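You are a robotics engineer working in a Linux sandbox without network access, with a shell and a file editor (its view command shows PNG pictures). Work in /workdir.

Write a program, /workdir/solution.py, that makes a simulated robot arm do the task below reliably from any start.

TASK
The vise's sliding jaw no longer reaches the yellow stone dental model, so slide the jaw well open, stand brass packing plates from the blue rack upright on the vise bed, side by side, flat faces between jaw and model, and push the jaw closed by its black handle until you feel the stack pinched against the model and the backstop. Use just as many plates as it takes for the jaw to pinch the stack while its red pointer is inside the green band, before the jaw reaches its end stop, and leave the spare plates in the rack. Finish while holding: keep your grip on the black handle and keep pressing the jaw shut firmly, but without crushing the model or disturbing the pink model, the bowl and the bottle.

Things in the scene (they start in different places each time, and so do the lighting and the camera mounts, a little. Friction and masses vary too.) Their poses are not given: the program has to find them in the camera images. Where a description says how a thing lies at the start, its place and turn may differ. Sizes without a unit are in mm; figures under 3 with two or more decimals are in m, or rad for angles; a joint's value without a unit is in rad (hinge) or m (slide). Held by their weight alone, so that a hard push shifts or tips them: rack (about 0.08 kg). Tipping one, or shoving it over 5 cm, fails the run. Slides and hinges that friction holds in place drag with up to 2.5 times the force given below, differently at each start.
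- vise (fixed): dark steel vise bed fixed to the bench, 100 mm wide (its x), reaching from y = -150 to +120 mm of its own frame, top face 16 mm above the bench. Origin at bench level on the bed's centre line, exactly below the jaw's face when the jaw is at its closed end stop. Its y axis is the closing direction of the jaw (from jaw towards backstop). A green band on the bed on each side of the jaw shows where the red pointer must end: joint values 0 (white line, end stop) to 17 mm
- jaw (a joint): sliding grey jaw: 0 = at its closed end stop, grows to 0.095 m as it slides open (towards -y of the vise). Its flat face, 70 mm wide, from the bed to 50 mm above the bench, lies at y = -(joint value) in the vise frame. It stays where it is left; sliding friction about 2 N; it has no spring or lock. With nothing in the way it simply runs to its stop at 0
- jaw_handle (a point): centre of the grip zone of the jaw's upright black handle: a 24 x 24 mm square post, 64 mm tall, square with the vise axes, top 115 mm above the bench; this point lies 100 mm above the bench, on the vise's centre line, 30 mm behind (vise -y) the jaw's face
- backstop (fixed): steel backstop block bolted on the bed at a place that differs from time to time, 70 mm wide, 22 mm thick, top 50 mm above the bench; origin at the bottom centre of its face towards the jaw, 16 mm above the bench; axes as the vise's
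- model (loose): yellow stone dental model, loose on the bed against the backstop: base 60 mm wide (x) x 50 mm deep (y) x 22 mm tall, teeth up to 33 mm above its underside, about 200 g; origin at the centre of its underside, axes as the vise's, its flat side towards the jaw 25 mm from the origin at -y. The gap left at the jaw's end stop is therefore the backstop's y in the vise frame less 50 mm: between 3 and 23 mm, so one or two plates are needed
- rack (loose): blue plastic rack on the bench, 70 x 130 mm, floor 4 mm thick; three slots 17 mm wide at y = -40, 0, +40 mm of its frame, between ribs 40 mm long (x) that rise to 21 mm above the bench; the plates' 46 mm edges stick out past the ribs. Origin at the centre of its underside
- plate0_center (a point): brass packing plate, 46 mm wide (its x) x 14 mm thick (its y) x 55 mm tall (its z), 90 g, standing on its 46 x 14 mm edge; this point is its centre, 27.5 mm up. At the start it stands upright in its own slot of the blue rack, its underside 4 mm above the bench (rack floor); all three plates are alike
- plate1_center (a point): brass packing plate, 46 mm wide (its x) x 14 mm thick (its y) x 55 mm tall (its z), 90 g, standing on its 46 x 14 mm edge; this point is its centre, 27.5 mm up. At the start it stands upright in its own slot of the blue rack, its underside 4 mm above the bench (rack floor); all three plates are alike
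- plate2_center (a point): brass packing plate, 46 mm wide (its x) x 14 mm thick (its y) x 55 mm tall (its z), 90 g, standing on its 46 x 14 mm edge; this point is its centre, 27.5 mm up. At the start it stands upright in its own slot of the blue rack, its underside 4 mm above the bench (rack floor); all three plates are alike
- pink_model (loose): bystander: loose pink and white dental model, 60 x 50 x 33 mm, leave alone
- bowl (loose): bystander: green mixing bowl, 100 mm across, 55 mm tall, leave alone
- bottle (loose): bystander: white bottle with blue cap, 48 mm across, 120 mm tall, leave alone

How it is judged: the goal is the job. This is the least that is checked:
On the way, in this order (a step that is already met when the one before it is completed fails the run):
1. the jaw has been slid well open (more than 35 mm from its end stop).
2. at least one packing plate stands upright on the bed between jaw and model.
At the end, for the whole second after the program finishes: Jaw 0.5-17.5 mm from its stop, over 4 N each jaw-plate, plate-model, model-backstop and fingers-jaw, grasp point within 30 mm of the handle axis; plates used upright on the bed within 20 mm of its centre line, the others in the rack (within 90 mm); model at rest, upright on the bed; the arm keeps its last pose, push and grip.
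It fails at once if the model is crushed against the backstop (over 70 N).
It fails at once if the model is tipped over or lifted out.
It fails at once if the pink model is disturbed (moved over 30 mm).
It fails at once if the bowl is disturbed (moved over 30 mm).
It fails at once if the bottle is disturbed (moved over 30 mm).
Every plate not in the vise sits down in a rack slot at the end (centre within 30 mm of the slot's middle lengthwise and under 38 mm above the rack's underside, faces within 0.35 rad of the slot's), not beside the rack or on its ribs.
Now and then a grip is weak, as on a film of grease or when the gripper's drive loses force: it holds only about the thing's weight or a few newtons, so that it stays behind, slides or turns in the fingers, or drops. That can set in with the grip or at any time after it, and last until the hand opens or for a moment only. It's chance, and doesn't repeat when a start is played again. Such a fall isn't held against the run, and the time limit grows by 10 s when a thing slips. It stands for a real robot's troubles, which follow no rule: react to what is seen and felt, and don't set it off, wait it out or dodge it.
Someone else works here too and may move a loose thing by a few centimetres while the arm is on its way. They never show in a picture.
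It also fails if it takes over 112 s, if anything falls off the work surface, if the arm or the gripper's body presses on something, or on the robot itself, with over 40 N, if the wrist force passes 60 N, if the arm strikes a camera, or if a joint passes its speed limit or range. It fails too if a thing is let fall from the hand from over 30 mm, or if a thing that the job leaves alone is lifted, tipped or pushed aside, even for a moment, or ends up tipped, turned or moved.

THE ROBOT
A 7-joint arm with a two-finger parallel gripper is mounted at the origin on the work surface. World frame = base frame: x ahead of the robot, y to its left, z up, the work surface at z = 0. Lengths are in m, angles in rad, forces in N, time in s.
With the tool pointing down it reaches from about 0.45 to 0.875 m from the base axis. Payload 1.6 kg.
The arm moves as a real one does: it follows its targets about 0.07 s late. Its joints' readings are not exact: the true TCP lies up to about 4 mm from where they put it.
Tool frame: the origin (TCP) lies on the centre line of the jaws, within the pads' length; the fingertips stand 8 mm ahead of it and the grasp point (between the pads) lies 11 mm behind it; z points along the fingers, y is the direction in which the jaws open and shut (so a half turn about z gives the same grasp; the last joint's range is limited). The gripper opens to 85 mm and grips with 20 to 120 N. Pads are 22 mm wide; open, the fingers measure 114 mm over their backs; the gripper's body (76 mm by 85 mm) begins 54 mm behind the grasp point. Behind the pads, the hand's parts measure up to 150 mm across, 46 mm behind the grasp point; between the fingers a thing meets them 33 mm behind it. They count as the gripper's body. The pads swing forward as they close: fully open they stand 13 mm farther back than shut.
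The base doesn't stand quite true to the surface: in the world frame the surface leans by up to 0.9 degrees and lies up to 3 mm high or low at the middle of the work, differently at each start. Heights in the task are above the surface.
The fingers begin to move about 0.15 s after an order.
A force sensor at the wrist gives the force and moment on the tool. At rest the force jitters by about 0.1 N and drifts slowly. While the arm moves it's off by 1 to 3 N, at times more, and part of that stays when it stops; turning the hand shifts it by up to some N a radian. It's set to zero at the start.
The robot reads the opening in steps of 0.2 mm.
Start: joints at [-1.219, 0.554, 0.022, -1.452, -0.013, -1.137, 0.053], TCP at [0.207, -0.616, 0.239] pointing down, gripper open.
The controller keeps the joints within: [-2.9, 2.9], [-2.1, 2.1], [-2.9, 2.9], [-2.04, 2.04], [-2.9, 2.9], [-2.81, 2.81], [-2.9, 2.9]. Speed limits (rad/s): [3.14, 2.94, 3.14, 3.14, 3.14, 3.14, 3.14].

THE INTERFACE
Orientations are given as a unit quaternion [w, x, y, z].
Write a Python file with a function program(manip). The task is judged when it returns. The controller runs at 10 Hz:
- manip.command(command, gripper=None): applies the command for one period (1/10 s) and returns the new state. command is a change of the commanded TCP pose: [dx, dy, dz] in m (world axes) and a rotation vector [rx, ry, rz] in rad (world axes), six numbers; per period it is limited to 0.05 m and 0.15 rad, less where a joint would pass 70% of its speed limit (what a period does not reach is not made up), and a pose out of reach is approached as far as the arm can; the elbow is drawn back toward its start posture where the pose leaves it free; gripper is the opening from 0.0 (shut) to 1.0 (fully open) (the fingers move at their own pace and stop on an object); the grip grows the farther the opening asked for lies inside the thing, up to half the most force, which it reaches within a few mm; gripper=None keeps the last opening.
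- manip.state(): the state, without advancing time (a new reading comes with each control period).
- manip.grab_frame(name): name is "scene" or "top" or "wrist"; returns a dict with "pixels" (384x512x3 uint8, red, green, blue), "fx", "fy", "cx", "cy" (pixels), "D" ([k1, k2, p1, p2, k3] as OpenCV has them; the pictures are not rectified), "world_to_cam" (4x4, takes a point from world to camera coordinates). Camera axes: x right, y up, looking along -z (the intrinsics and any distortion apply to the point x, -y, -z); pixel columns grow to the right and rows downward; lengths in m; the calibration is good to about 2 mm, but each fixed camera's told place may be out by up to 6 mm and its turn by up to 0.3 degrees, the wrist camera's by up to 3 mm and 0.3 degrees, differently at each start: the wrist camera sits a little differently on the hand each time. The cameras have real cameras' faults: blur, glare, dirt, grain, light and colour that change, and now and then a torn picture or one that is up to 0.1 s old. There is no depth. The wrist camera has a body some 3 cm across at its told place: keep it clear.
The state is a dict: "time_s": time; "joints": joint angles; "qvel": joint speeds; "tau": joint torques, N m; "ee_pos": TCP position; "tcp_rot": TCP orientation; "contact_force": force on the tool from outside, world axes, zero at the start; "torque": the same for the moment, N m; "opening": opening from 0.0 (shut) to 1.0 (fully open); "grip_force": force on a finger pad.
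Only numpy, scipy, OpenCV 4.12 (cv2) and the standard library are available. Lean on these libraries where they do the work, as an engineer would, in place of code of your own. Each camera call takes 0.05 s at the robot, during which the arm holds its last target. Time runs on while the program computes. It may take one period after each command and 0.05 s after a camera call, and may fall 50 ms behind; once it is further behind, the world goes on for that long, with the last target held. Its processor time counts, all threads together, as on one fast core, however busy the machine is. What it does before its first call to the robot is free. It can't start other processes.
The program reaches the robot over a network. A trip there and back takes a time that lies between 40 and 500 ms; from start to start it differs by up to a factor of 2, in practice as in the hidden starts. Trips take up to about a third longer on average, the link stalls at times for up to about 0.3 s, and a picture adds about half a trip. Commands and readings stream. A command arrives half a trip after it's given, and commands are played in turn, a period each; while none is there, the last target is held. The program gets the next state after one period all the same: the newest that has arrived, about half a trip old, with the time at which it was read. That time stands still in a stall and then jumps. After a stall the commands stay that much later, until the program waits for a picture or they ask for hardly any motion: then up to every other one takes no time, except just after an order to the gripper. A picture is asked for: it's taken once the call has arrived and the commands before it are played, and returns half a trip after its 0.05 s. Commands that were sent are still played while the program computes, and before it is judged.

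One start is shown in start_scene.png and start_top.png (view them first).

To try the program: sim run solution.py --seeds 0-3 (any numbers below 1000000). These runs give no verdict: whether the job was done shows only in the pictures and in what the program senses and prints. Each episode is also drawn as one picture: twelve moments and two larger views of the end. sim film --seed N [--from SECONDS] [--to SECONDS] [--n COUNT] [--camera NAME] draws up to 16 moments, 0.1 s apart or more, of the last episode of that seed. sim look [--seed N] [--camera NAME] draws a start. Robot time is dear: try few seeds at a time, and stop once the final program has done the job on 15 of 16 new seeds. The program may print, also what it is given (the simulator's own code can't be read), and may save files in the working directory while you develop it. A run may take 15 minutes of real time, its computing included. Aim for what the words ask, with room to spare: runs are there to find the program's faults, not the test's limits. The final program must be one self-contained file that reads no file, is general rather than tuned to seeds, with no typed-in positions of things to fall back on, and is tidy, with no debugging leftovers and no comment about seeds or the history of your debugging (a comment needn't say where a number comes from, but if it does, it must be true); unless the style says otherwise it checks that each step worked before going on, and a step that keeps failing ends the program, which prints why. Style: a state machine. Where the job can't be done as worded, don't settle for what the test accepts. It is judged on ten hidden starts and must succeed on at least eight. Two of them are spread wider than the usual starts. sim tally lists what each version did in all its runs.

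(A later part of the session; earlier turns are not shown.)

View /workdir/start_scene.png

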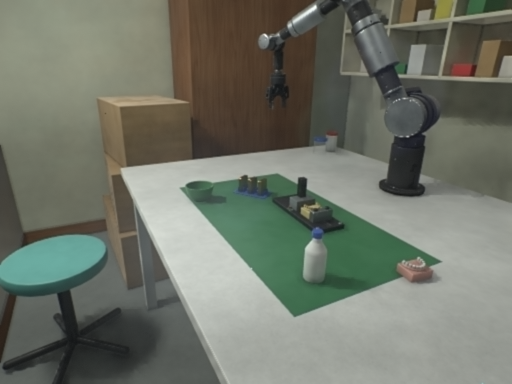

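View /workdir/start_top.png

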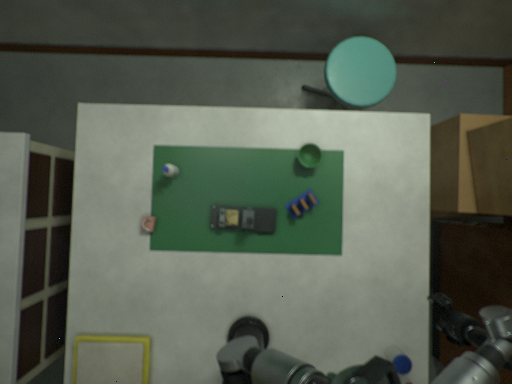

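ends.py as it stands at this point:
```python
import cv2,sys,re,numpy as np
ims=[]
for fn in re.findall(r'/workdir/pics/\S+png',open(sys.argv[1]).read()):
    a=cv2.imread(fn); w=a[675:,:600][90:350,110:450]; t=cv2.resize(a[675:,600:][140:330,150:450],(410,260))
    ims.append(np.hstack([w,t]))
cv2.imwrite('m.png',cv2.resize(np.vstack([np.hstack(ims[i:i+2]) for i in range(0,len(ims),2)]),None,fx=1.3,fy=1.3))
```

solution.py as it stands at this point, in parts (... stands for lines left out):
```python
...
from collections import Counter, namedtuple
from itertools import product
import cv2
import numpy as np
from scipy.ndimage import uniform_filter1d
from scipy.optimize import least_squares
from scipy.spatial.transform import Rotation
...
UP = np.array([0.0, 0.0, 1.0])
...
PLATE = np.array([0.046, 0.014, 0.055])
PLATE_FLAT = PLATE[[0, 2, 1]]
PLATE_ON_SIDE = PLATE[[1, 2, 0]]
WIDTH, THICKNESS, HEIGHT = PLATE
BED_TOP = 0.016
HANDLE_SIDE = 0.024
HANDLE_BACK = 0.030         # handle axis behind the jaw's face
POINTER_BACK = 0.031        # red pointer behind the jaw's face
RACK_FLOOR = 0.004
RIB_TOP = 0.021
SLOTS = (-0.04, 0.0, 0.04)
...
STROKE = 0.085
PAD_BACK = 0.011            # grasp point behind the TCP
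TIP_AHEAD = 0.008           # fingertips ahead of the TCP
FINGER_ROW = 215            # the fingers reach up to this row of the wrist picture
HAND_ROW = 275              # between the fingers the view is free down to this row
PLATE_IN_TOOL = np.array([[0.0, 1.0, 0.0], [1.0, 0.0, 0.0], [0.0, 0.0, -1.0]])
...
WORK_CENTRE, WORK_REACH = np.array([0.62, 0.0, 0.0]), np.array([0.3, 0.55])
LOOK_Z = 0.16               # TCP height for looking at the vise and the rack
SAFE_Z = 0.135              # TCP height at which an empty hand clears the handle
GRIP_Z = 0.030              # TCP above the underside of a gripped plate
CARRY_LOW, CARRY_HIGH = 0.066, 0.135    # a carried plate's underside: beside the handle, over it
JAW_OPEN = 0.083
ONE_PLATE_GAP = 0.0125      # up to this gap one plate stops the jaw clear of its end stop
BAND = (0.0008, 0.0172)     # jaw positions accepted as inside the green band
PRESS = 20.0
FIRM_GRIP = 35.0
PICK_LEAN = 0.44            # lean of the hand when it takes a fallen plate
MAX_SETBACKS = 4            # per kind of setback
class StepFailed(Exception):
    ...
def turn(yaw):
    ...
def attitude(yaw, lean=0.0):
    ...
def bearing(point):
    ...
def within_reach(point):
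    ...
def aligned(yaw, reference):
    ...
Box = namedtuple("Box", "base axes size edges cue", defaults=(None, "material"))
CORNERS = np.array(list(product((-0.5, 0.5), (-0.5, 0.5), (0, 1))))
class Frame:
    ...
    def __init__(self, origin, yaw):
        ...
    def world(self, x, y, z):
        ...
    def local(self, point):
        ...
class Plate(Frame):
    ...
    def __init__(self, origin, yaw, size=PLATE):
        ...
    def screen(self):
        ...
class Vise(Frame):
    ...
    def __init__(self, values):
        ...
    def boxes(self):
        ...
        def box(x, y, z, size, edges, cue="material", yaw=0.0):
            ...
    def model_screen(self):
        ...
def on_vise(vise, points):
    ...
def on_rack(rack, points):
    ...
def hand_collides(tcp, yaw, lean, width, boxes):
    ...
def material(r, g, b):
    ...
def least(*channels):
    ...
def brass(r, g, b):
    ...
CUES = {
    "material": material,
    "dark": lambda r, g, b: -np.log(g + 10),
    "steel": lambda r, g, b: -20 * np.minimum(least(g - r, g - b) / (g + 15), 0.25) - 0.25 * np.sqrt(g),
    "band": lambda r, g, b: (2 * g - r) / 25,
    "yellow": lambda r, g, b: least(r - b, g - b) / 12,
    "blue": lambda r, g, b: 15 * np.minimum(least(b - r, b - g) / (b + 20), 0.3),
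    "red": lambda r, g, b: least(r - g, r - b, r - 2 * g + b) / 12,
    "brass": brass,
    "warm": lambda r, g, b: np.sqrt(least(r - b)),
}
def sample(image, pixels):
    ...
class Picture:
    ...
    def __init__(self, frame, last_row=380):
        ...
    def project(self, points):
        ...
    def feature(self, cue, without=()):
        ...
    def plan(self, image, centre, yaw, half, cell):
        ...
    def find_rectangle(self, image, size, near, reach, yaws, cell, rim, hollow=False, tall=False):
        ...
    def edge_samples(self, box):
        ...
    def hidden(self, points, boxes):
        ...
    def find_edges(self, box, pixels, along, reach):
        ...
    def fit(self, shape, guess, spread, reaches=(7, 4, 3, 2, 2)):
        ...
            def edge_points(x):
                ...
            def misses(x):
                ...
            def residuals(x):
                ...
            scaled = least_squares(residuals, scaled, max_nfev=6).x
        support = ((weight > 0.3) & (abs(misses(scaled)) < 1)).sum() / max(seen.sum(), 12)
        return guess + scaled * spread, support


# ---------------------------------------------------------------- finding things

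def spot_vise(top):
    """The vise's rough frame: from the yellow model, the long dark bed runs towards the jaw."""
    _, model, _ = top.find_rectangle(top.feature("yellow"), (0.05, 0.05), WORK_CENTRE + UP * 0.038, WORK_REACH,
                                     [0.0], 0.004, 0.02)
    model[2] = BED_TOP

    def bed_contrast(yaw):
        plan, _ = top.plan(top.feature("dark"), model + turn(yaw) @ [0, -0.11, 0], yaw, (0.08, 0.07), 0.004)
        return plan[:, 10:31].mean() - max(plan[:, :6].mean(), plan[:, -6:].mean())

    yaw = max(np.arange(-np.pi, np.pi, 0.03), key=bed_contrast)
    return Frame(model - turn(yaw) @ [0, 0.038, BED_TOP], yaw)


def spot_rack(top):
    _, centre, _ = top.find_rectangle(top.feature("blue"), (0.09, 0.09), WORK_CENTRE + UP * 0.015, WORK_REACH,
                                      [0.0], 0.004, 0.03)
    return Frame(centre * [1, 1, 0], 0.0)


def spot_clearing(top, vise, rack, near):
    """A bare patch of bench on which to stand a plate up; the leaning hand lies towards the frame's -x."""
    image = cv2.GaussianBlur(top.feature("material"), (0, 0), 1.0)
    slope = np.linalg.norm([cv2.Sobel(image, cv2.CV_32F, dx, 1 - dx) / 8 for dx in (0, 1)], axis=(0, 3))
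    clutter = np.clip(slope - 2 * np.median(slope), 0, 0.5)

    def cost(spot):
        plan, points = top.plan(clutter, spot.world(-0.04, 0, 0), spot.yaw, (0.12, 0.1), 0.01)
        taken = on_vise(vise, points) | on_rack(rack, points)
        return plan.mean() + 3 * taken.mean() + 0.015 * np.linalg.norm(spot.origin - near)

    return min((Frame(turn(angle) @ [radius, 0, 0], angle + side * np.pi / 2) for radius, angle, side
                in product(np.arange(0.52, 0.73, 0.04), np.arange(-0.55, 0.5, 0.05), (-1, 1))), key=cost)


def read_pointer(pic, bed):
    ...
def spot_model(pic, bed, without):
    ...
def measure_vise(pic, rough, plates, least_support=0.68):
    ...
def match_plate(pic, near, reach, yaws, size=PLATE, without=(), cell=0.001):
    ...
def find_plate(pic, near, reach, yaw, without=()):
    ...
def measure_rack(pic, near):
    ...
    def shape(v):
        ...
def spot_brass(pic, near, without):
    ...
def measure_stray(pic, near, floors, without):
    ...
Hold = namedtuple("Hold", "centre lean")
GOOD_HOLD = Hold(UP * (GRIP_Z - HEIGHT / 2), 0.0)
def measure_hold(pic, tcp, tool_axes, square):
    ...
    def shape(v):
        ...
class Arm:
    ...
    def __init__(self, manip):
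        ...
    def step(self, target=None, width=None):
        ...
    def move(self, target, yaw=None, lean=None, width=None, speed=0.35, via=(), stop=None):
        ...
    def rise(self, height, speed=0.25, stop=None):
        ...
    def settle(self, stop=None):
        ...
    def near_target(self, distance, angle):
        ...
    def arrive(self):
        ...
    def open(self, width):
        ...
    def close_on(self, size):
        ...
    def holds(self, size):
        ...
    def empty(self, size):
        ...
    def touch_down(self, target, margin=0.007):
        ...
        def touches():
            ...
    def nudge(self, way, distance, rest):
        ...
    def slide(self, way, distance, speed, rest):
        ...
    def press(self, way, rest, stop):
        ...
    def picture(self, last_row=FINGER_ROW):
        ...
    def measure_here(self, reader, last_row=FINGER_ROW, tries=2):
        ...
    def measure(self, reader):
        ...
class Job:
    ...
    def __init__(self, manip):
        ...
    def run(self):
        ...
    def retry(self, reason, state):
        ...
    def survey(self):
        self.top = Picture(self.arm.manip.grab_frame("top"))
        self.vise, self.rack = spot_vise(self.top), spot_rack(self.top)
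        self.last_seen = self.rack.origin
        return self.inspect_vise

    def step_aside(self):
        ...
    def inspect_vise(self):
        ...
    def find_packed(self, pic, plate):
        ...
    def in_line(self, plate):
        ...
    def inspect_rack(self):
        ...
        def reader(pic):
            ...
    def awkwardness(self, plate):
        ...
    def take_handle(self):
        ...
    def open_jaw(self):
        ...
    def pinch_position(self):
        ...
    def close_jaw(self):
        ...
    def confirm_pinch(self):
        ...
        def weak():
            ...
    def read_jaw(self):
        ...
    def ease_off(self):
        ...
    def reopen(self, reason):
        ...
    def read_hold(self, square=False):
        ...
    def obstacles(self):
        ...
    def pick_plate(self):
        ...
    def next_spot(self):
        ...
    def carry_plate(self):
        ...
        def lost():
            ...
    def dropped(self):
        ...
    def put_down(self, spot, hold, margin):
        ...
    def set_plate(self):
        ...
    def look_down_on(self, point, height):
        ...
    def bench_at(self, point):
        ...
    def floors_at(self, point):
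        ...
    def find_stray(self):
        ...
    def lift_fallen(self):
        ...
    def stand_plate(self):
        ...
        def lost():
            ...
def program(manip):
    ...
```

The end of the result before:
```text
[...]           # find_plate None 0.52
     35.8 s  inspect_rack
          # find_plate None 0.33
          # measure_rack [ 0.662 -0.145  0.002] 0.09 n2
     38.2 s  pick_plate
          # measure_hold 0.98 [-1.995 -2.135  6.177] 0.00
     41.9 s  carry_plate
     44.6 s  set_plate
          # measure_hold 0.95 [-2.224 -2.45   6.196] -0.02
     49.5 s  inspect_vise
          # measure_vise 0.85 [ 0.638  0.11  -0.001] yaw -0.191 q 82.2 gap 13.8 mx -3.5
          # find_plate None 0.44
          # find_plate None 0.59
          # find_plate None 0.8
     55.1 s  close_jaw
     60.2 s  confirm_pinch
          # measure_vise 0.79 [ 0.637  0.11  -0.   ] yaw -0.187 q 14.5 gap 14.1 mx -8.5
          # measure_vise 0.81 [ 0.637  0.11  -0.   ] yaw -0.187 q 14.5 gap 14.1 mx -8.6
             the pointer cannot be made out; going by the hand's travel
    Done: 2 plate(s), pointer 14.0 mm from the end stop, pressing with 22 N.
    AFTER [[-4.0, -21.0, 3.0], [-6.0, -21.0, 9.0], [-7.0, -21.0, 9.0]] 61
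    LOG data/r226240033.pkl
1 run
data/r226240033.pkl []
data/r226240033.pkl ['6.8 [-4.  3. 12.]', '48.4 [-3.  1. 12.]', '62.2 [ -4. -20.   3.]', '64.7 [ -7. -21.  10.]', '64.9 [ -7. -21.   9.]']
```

```bash
cd /workdir; sim run solution.py --seeds 300-307 > f3.txt; grep -E "^seed.*:.*\(|peaks|setback|Done|Giving|Error|Trace|cannot" f3.txt | sed 's/(forces smoothed.*limit)//'; python3 ends.py f3.txt
```

View /workdir/m.png

```text
seed 300: ran (61.21 s, 1.31 s of it while the program computed)
  peaks : {'wrist_N': 23.42, 'joint_speed': 0.52}
    Done: 2 plate(s), pointer 8.1 mm from the end stop, pressing with 23 N.
seed 301: ran (73.08 s, 1.08 s of it while the program computed)
  peaks : {'wrist_N': 19.82, 'joint_speed': 0.36}
             setback: no firm grip on the plate
             setback: the hand is not squarely above the plate
    Done: 2 plate(s), pointer 10.5 mm from the end stop, pressing with 19 N.
seed 302: ran (39.61 s, 0.72 s of it while the program computed)
  peaks : {'wrist_N': 22.22, 'joint_speed': 0.42}
    Done: 1 plate(s), pointer 5.9 mm from the end stop, pressing with 21 N.
seed 303: ran (38.18 s, 0.69 s of it while the program computed)
  peaks : {'wrist_N': 18.99, 'joint_speed': 0.48}
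    Done: 1 plate(s), pointer 8.8 mm from the end stop, pressing with 19 N.
seed 304: ran (64.68 s, 1.08 s of it while the program computed)
  peaks : {'wrist_N': 19.19, 'joint_speed': 0.36}
             setback: no firm grip on the plate
    Done: 2 plate(s), pointer 10.0 mm from the end stop, pressing with 19 N.
seed 305: ran (50.28 s, 1.61 s of it while the program computed)
  peaks : {'wrist_N': 1.75, 'joint_speed': 0.42}
             setback: the vise cannot be made out
             setback: the vise cannot be made out
             setback: the vise cannot be made out
             setback: the vise cannot be made out
             setback: the vise cannot be made out
    Giving up: the vise cannot be made out, time after time.
seed 306: ran (60.3 s, 1.11 s of it while the program computed)
  peaks : {'wrist_N': 19.04, 'joint_speed': 0.51}
    Done: 2 plate(s), pointer 8.9 mm from the end stop, pressing with 19 N.
seed 307: ran (41.27 s, 0.69 s of it while the program computed)
  peaks : {'wrist_N': 21.64, 'joint_speed': 0.37}
    Done: 1 plate(s), pointer 9.7 mm from the end stop, pressing with 22 N.
```

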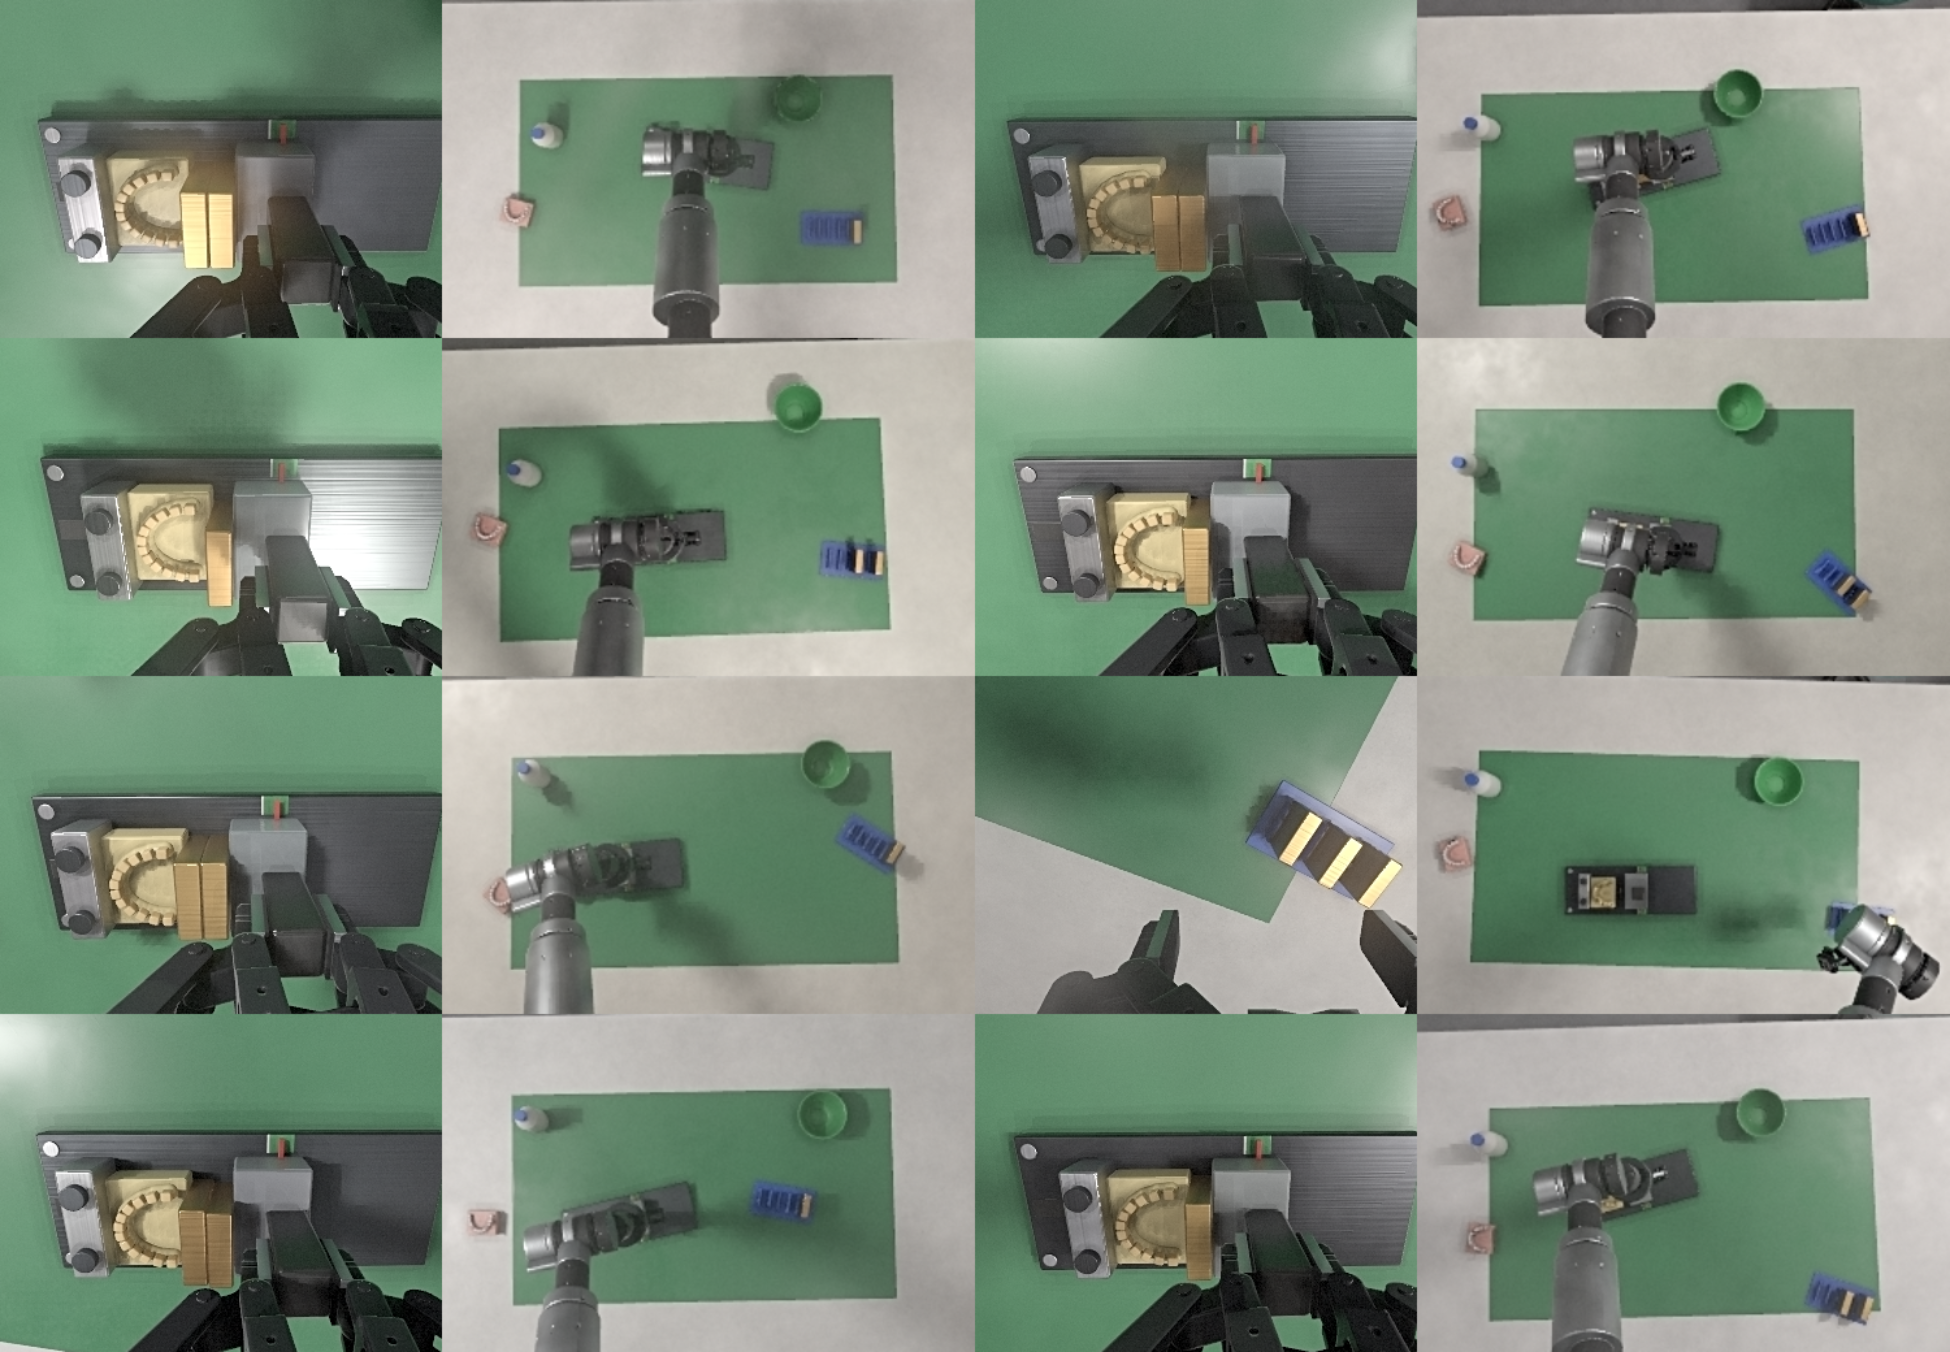

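```bash
cd /workdir; mkdir -p tops; for s in 305 $(seq 400 470); do f=$(sim look --seed $s --camera top | grep -o '/workdir.*png'); cp $f tops/$s.png; done
python3 - <<'E'
s=open('solution.py').read()
def rep(a,b):
    global s
    assert s.count(a)==1,(a,s.count(a)); s=s.replace(a,b)
a=s.index("def spot_vise"); b=s.index("def spot_clearing")
s=s[:a]+'''def patch(centre, side):
    """A box that covers whatever stands about `centre`."""
    return Box(centre * [1, 1, 0], np.eye(3), np.array([side, side, 0.06]))


def spot_vise(top):
    """The vise's rough frame: of the yellowest patches, the one from which a long dark bed runs."""
    def bed_contrast(model, yaw):
        plan, _ = top.plan(top.feature("dark"), model + turn(yaw) @ [0, -0.11, 0], yaw, (0.08, 0.07), 0.008)
        return plan[:, 5:16].mean() - max(plan[:, :3].mean(), plan[:, -3:].mean())

    tried, matches = [], []
    for _ in range(3):
        yellow, model, _ = top.find_rectangle(top.feature("yellow", tried), (0.05, 0.05), WORK_CENTRE + UP * 0.038,
                                              WORK_REACH, [0.0], 0.004, 0.02)
        tried.append(patch(model, 0.12))
        model[2] = BED_TOP
        dark, yaw = max((bed_contrast(model, yaw), yaw) for yaw in np.arange(-np.pi, np.pi, 0.04))
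        matches.append((yellow * dark, Frame(model - turn(yaw) @ [0, 0.038, BED_TOP], yaw)))
    return max(matches, key=lambda match: match[0])[1]


def spot_rack(top, vise):
    """Roughly where the rack is: the bluest patch off the vise."""
    bed = Box(vise.world(0, -0.015, 0), vise.axes, np.array([0.11, 0.27, 0.03]))
    _, centre, _ = top.find_rectangle(top.feature("blue", [bed]), (0.09, 0.09), WORK_CENTRE + UP * 0.015, WORK_REACH,
                                      [0.0], 0.004, 0.03)
    return Frame(centre * [1, 1, 0], 0.0)


'''+s[b:]
rep("        self.vise, self.rack = spot_vise(self.top), spot_rack(self.top)\n","        self.vise = spot_vise(self.top)\n        self.rack = spot_rack(self.top, self.vise)\n")
open('solution.py','w').write(s)
E
cat > t13.py <<'E'
src=open('solution.py').read().replace("    return max(matches, key=lambda match: match[0])[1]\n","    M[:]=sorted([m[0] for m in matches])[::-1]\n    return max(matches, key=lambda match: match[0])[1]\n")
M=[];exec(src)
import pickle,glob,time
f=dict(pickle.load(open('data/p60799.pkl','rb'))['top']); ims=[];R=[]
for fn in sorted(glob.glob('tops/*.png')):
    f['pixels']=cv2.imread(fn)[...,::-1].copy(); top=Picture(f); t=time.time(); v=spot_vise(top); r=spot_rack(top,v); t=time.time()-t
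    bed = Box(v.world(0, -0.015, 0), v.axes, np.array([0.11, 0.27, 0.03]))
    c=[top.find_rectangle(top.feature("blue", w), (0.09, 0.09), WORK_CENTRE + UP * 0.015, WORK_REACH,[0.0], 0.004, 0.03)[0] for w in ([bed],[bed,patch(r.origin,.2)])]
    R.append((fn[5:8],M[0],M[1]/M[0],c[0],c[1]/c[0]))
    im=cv2.imread(fn); cv2.polylines(im,[top.project(np.array([v.world(x,y,.016) for x,y in ((.05,.12),(.05,-.15),(-.05,-.15),(-.05,.12))])).astype('i4')],1,(0,0,255)); cv2.circle(im,tuple(top.project(r.origin).astype(int)),22,(0,255,255)); ims.append(im[130:280,130:380])
print(t)
for k in (2,4): print([(r[0],round(float(r[k-1]),2),round(float(r[k]),2)) for r in sorted(R,key=lambda r:-r[k])[:6]])
cv2.imwrite('m.png',np.vstack([np.hstack(ims[i:i+8]) for i in range(0,72,8)]))
E
python3 t13.py
```

View /workdir/m.png

```text
0.07334136962890625
[('458', 0.72, 0.45), ('455', 0.55, 0.36), ('305', 1.35, 0.33), ('465', 1.01, 0.33), ('447', 0.93, 0.32), ('407', 1.04, 0.31)]
[('411', 0.79, 0.41), ('462', 0.75, 0.33), ('437', 0.9, 0.32), ('401', 0.84, 0.29), ('305', 1.15, 0.29), ('400', 1.58, 0.28)]
```

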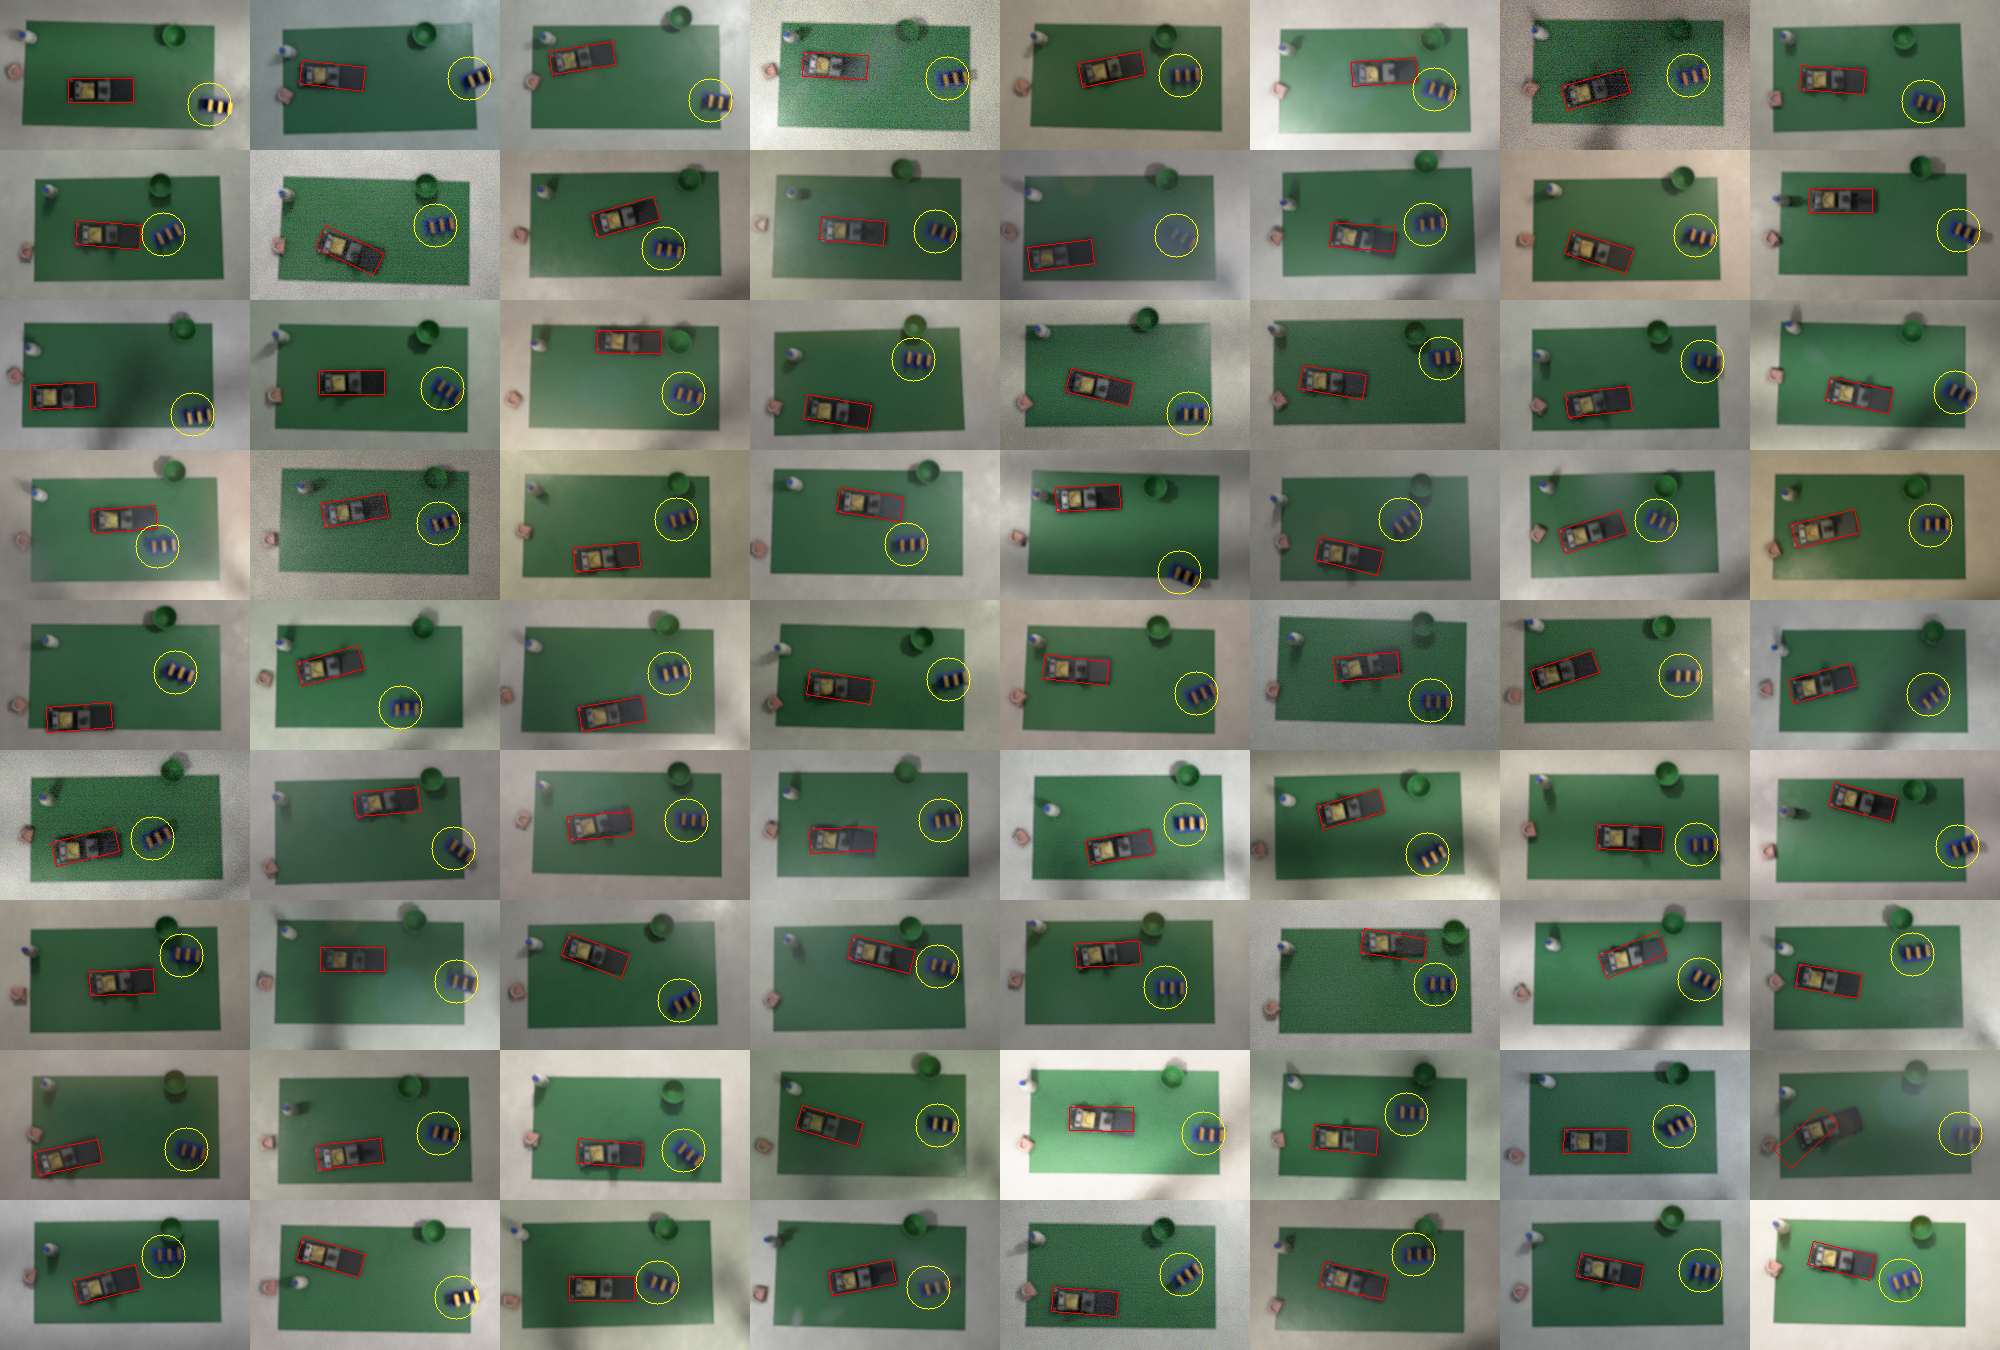

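```bash
cd /workdir; python3 - <<'E'
s=open('solution.py').read()
def rep(a,b):
    global s
    assert s.count(a)==1,(a,s.count(a)); s=s.replace(a,b)
rep('''    def bed_contrast(model, yaw):
        plan, _ = top.plan(top.feature("dark"), model + turn(yaw) @ [0, -0.11, 0], yaw, (0.08, 0.07), 0.008)
        return plan[:, 5:16].mean() - max(plan[:, :3].mean(), plan[:, -3:].mean())
''','''    cues = cv2.merge([top.feature("dark"), top.feature("steel")])

    def bed_contrast(model, yaw):
        plan, _ = top.plan(cues, model + turn(yaw) @ [0, -0.11, 0], yaw, (0.08, 0.07), 0.008)
        across = plan.mean(0)
        steps = across[5:16].mean(0) - [across[:3].mean(0), across[-3:].mean(0)]
        return steps[:, 0].min() + 0.2 * steps[:, 1].mean()
''')
open('solution.py','w').write(s)
E
sed -i 's/^    R.append((fn\[5:8\],/    Y.append((fn[5:8],round(float(v.yaw),2))); R.append((fn[5:8],/; s/^M=\[\];/Y=[];M=[];/' t13.py; echo 'print(sorted(Y,key=lambda y:-abs(y[1]))[:6])' >> t13.py; python3 t13.py; cp m.png m2.png
for s in 305 417 431 464 427 462 423 452; do sim run solution.py --seeds $s; done > f4.txt;  grep -E "^seed.*:.*\(|peaks|setback|Done|Giving|Error|Trace|cannot" f4.txt | sed 's/(forces smoothed.*limit)//'; python3 ends.py f4.txt
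```

View /workdir/m.png

```text
0.07620024681091309
[('458', 2.16, 0.47), ('465', 3.52, 0.31), ('431', 3.02, 0.27), ('407', 3.48, 0.27), ('404', 3.86, 0.26), ('433', 2.67, 0.25)]
[('411', 0.79, 0.41), ('462', 0.75, 0.33), ('437', 0.9, 0.32), ('401', 0.84, 0.29), ('305', 1.15, 0.29), ('400', 1.58, 0.28)]
[('408', -0.46), ('413', -0.3), ('437', 0.3), ('449', -0.3), ('458', -0.3), ('464', -0.3)]
seed 305: ran (71.94 s, 1.06 s of it while the program computed)
  peaks : {'wrist_N': 19.43, 'joint_speed': 0.4}
    Done: 2 plate(s), pointer 13.6 mm from the end stop, pressing with 19 N.
seed 417: ran (36.15 s, 0.69 s of it while the program computed)
  peaks : {'wrist_N': 21.32, 'joint_speed': 0.47}
    Done: 1 plate(s), pointer 8.5 mm from the end stop, pressing with 20 N.
seed 431: ran (64.76 s, 1.06 s of it while the program computed)
  peaks : {'wrist_N': 24.51, 'joint_speed': 0.49}
    Done: 2 plate(s), pointer 7.5 mm from the end stop, pressing with 19 N.
seed 464: ran (65.73 s, 1.03 s of it while the program computed)
  peaks : {'wrist_N': 20.87, 'joint_speed': 0.38}
    Done: 2 plate(s), pointer 14.8 mm from the end stop, pressing with 19 N.
seed 427: ran (38.73 s, 0.68 s of it while the program computed)
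  peaks : {'wrist_N': 18.59, 'joint_speed': 0.52}
             setback: the hand is not squarely above the plate
             setback: the hand is not squarely above the plate
    Done: 1 plate(s), pointer 3.0 mm from the end stop, pressing with 18 N.
seed 462: ran (37.78 s, 0.7 s of it while the program computed)
  peaks : {'wrist_N': 18.78, 'joint_speed': 0.33}
    Done: 1 plate(s), pointer 2.0 mm from the end stop, pressing with 19 N.
seed 423: ran (37.43 s, 0.66 s of it while the program computed)
  peaks : {'wrist_N': 21.05, 'joint_speed': 0.45}
    Done: 1 plate(s), pointer 3.9 mm from the end stop, pressing with 21 N.
seed 452: ran (37.16 s, 0.68 s of it while the program computed)
  peaks : {'wrist_N': 21.97, 'joint_speed': 0.47}
    Done: 1 plate(s), pointer 7.5 mm from the end stop, pressing with 22 N.
```

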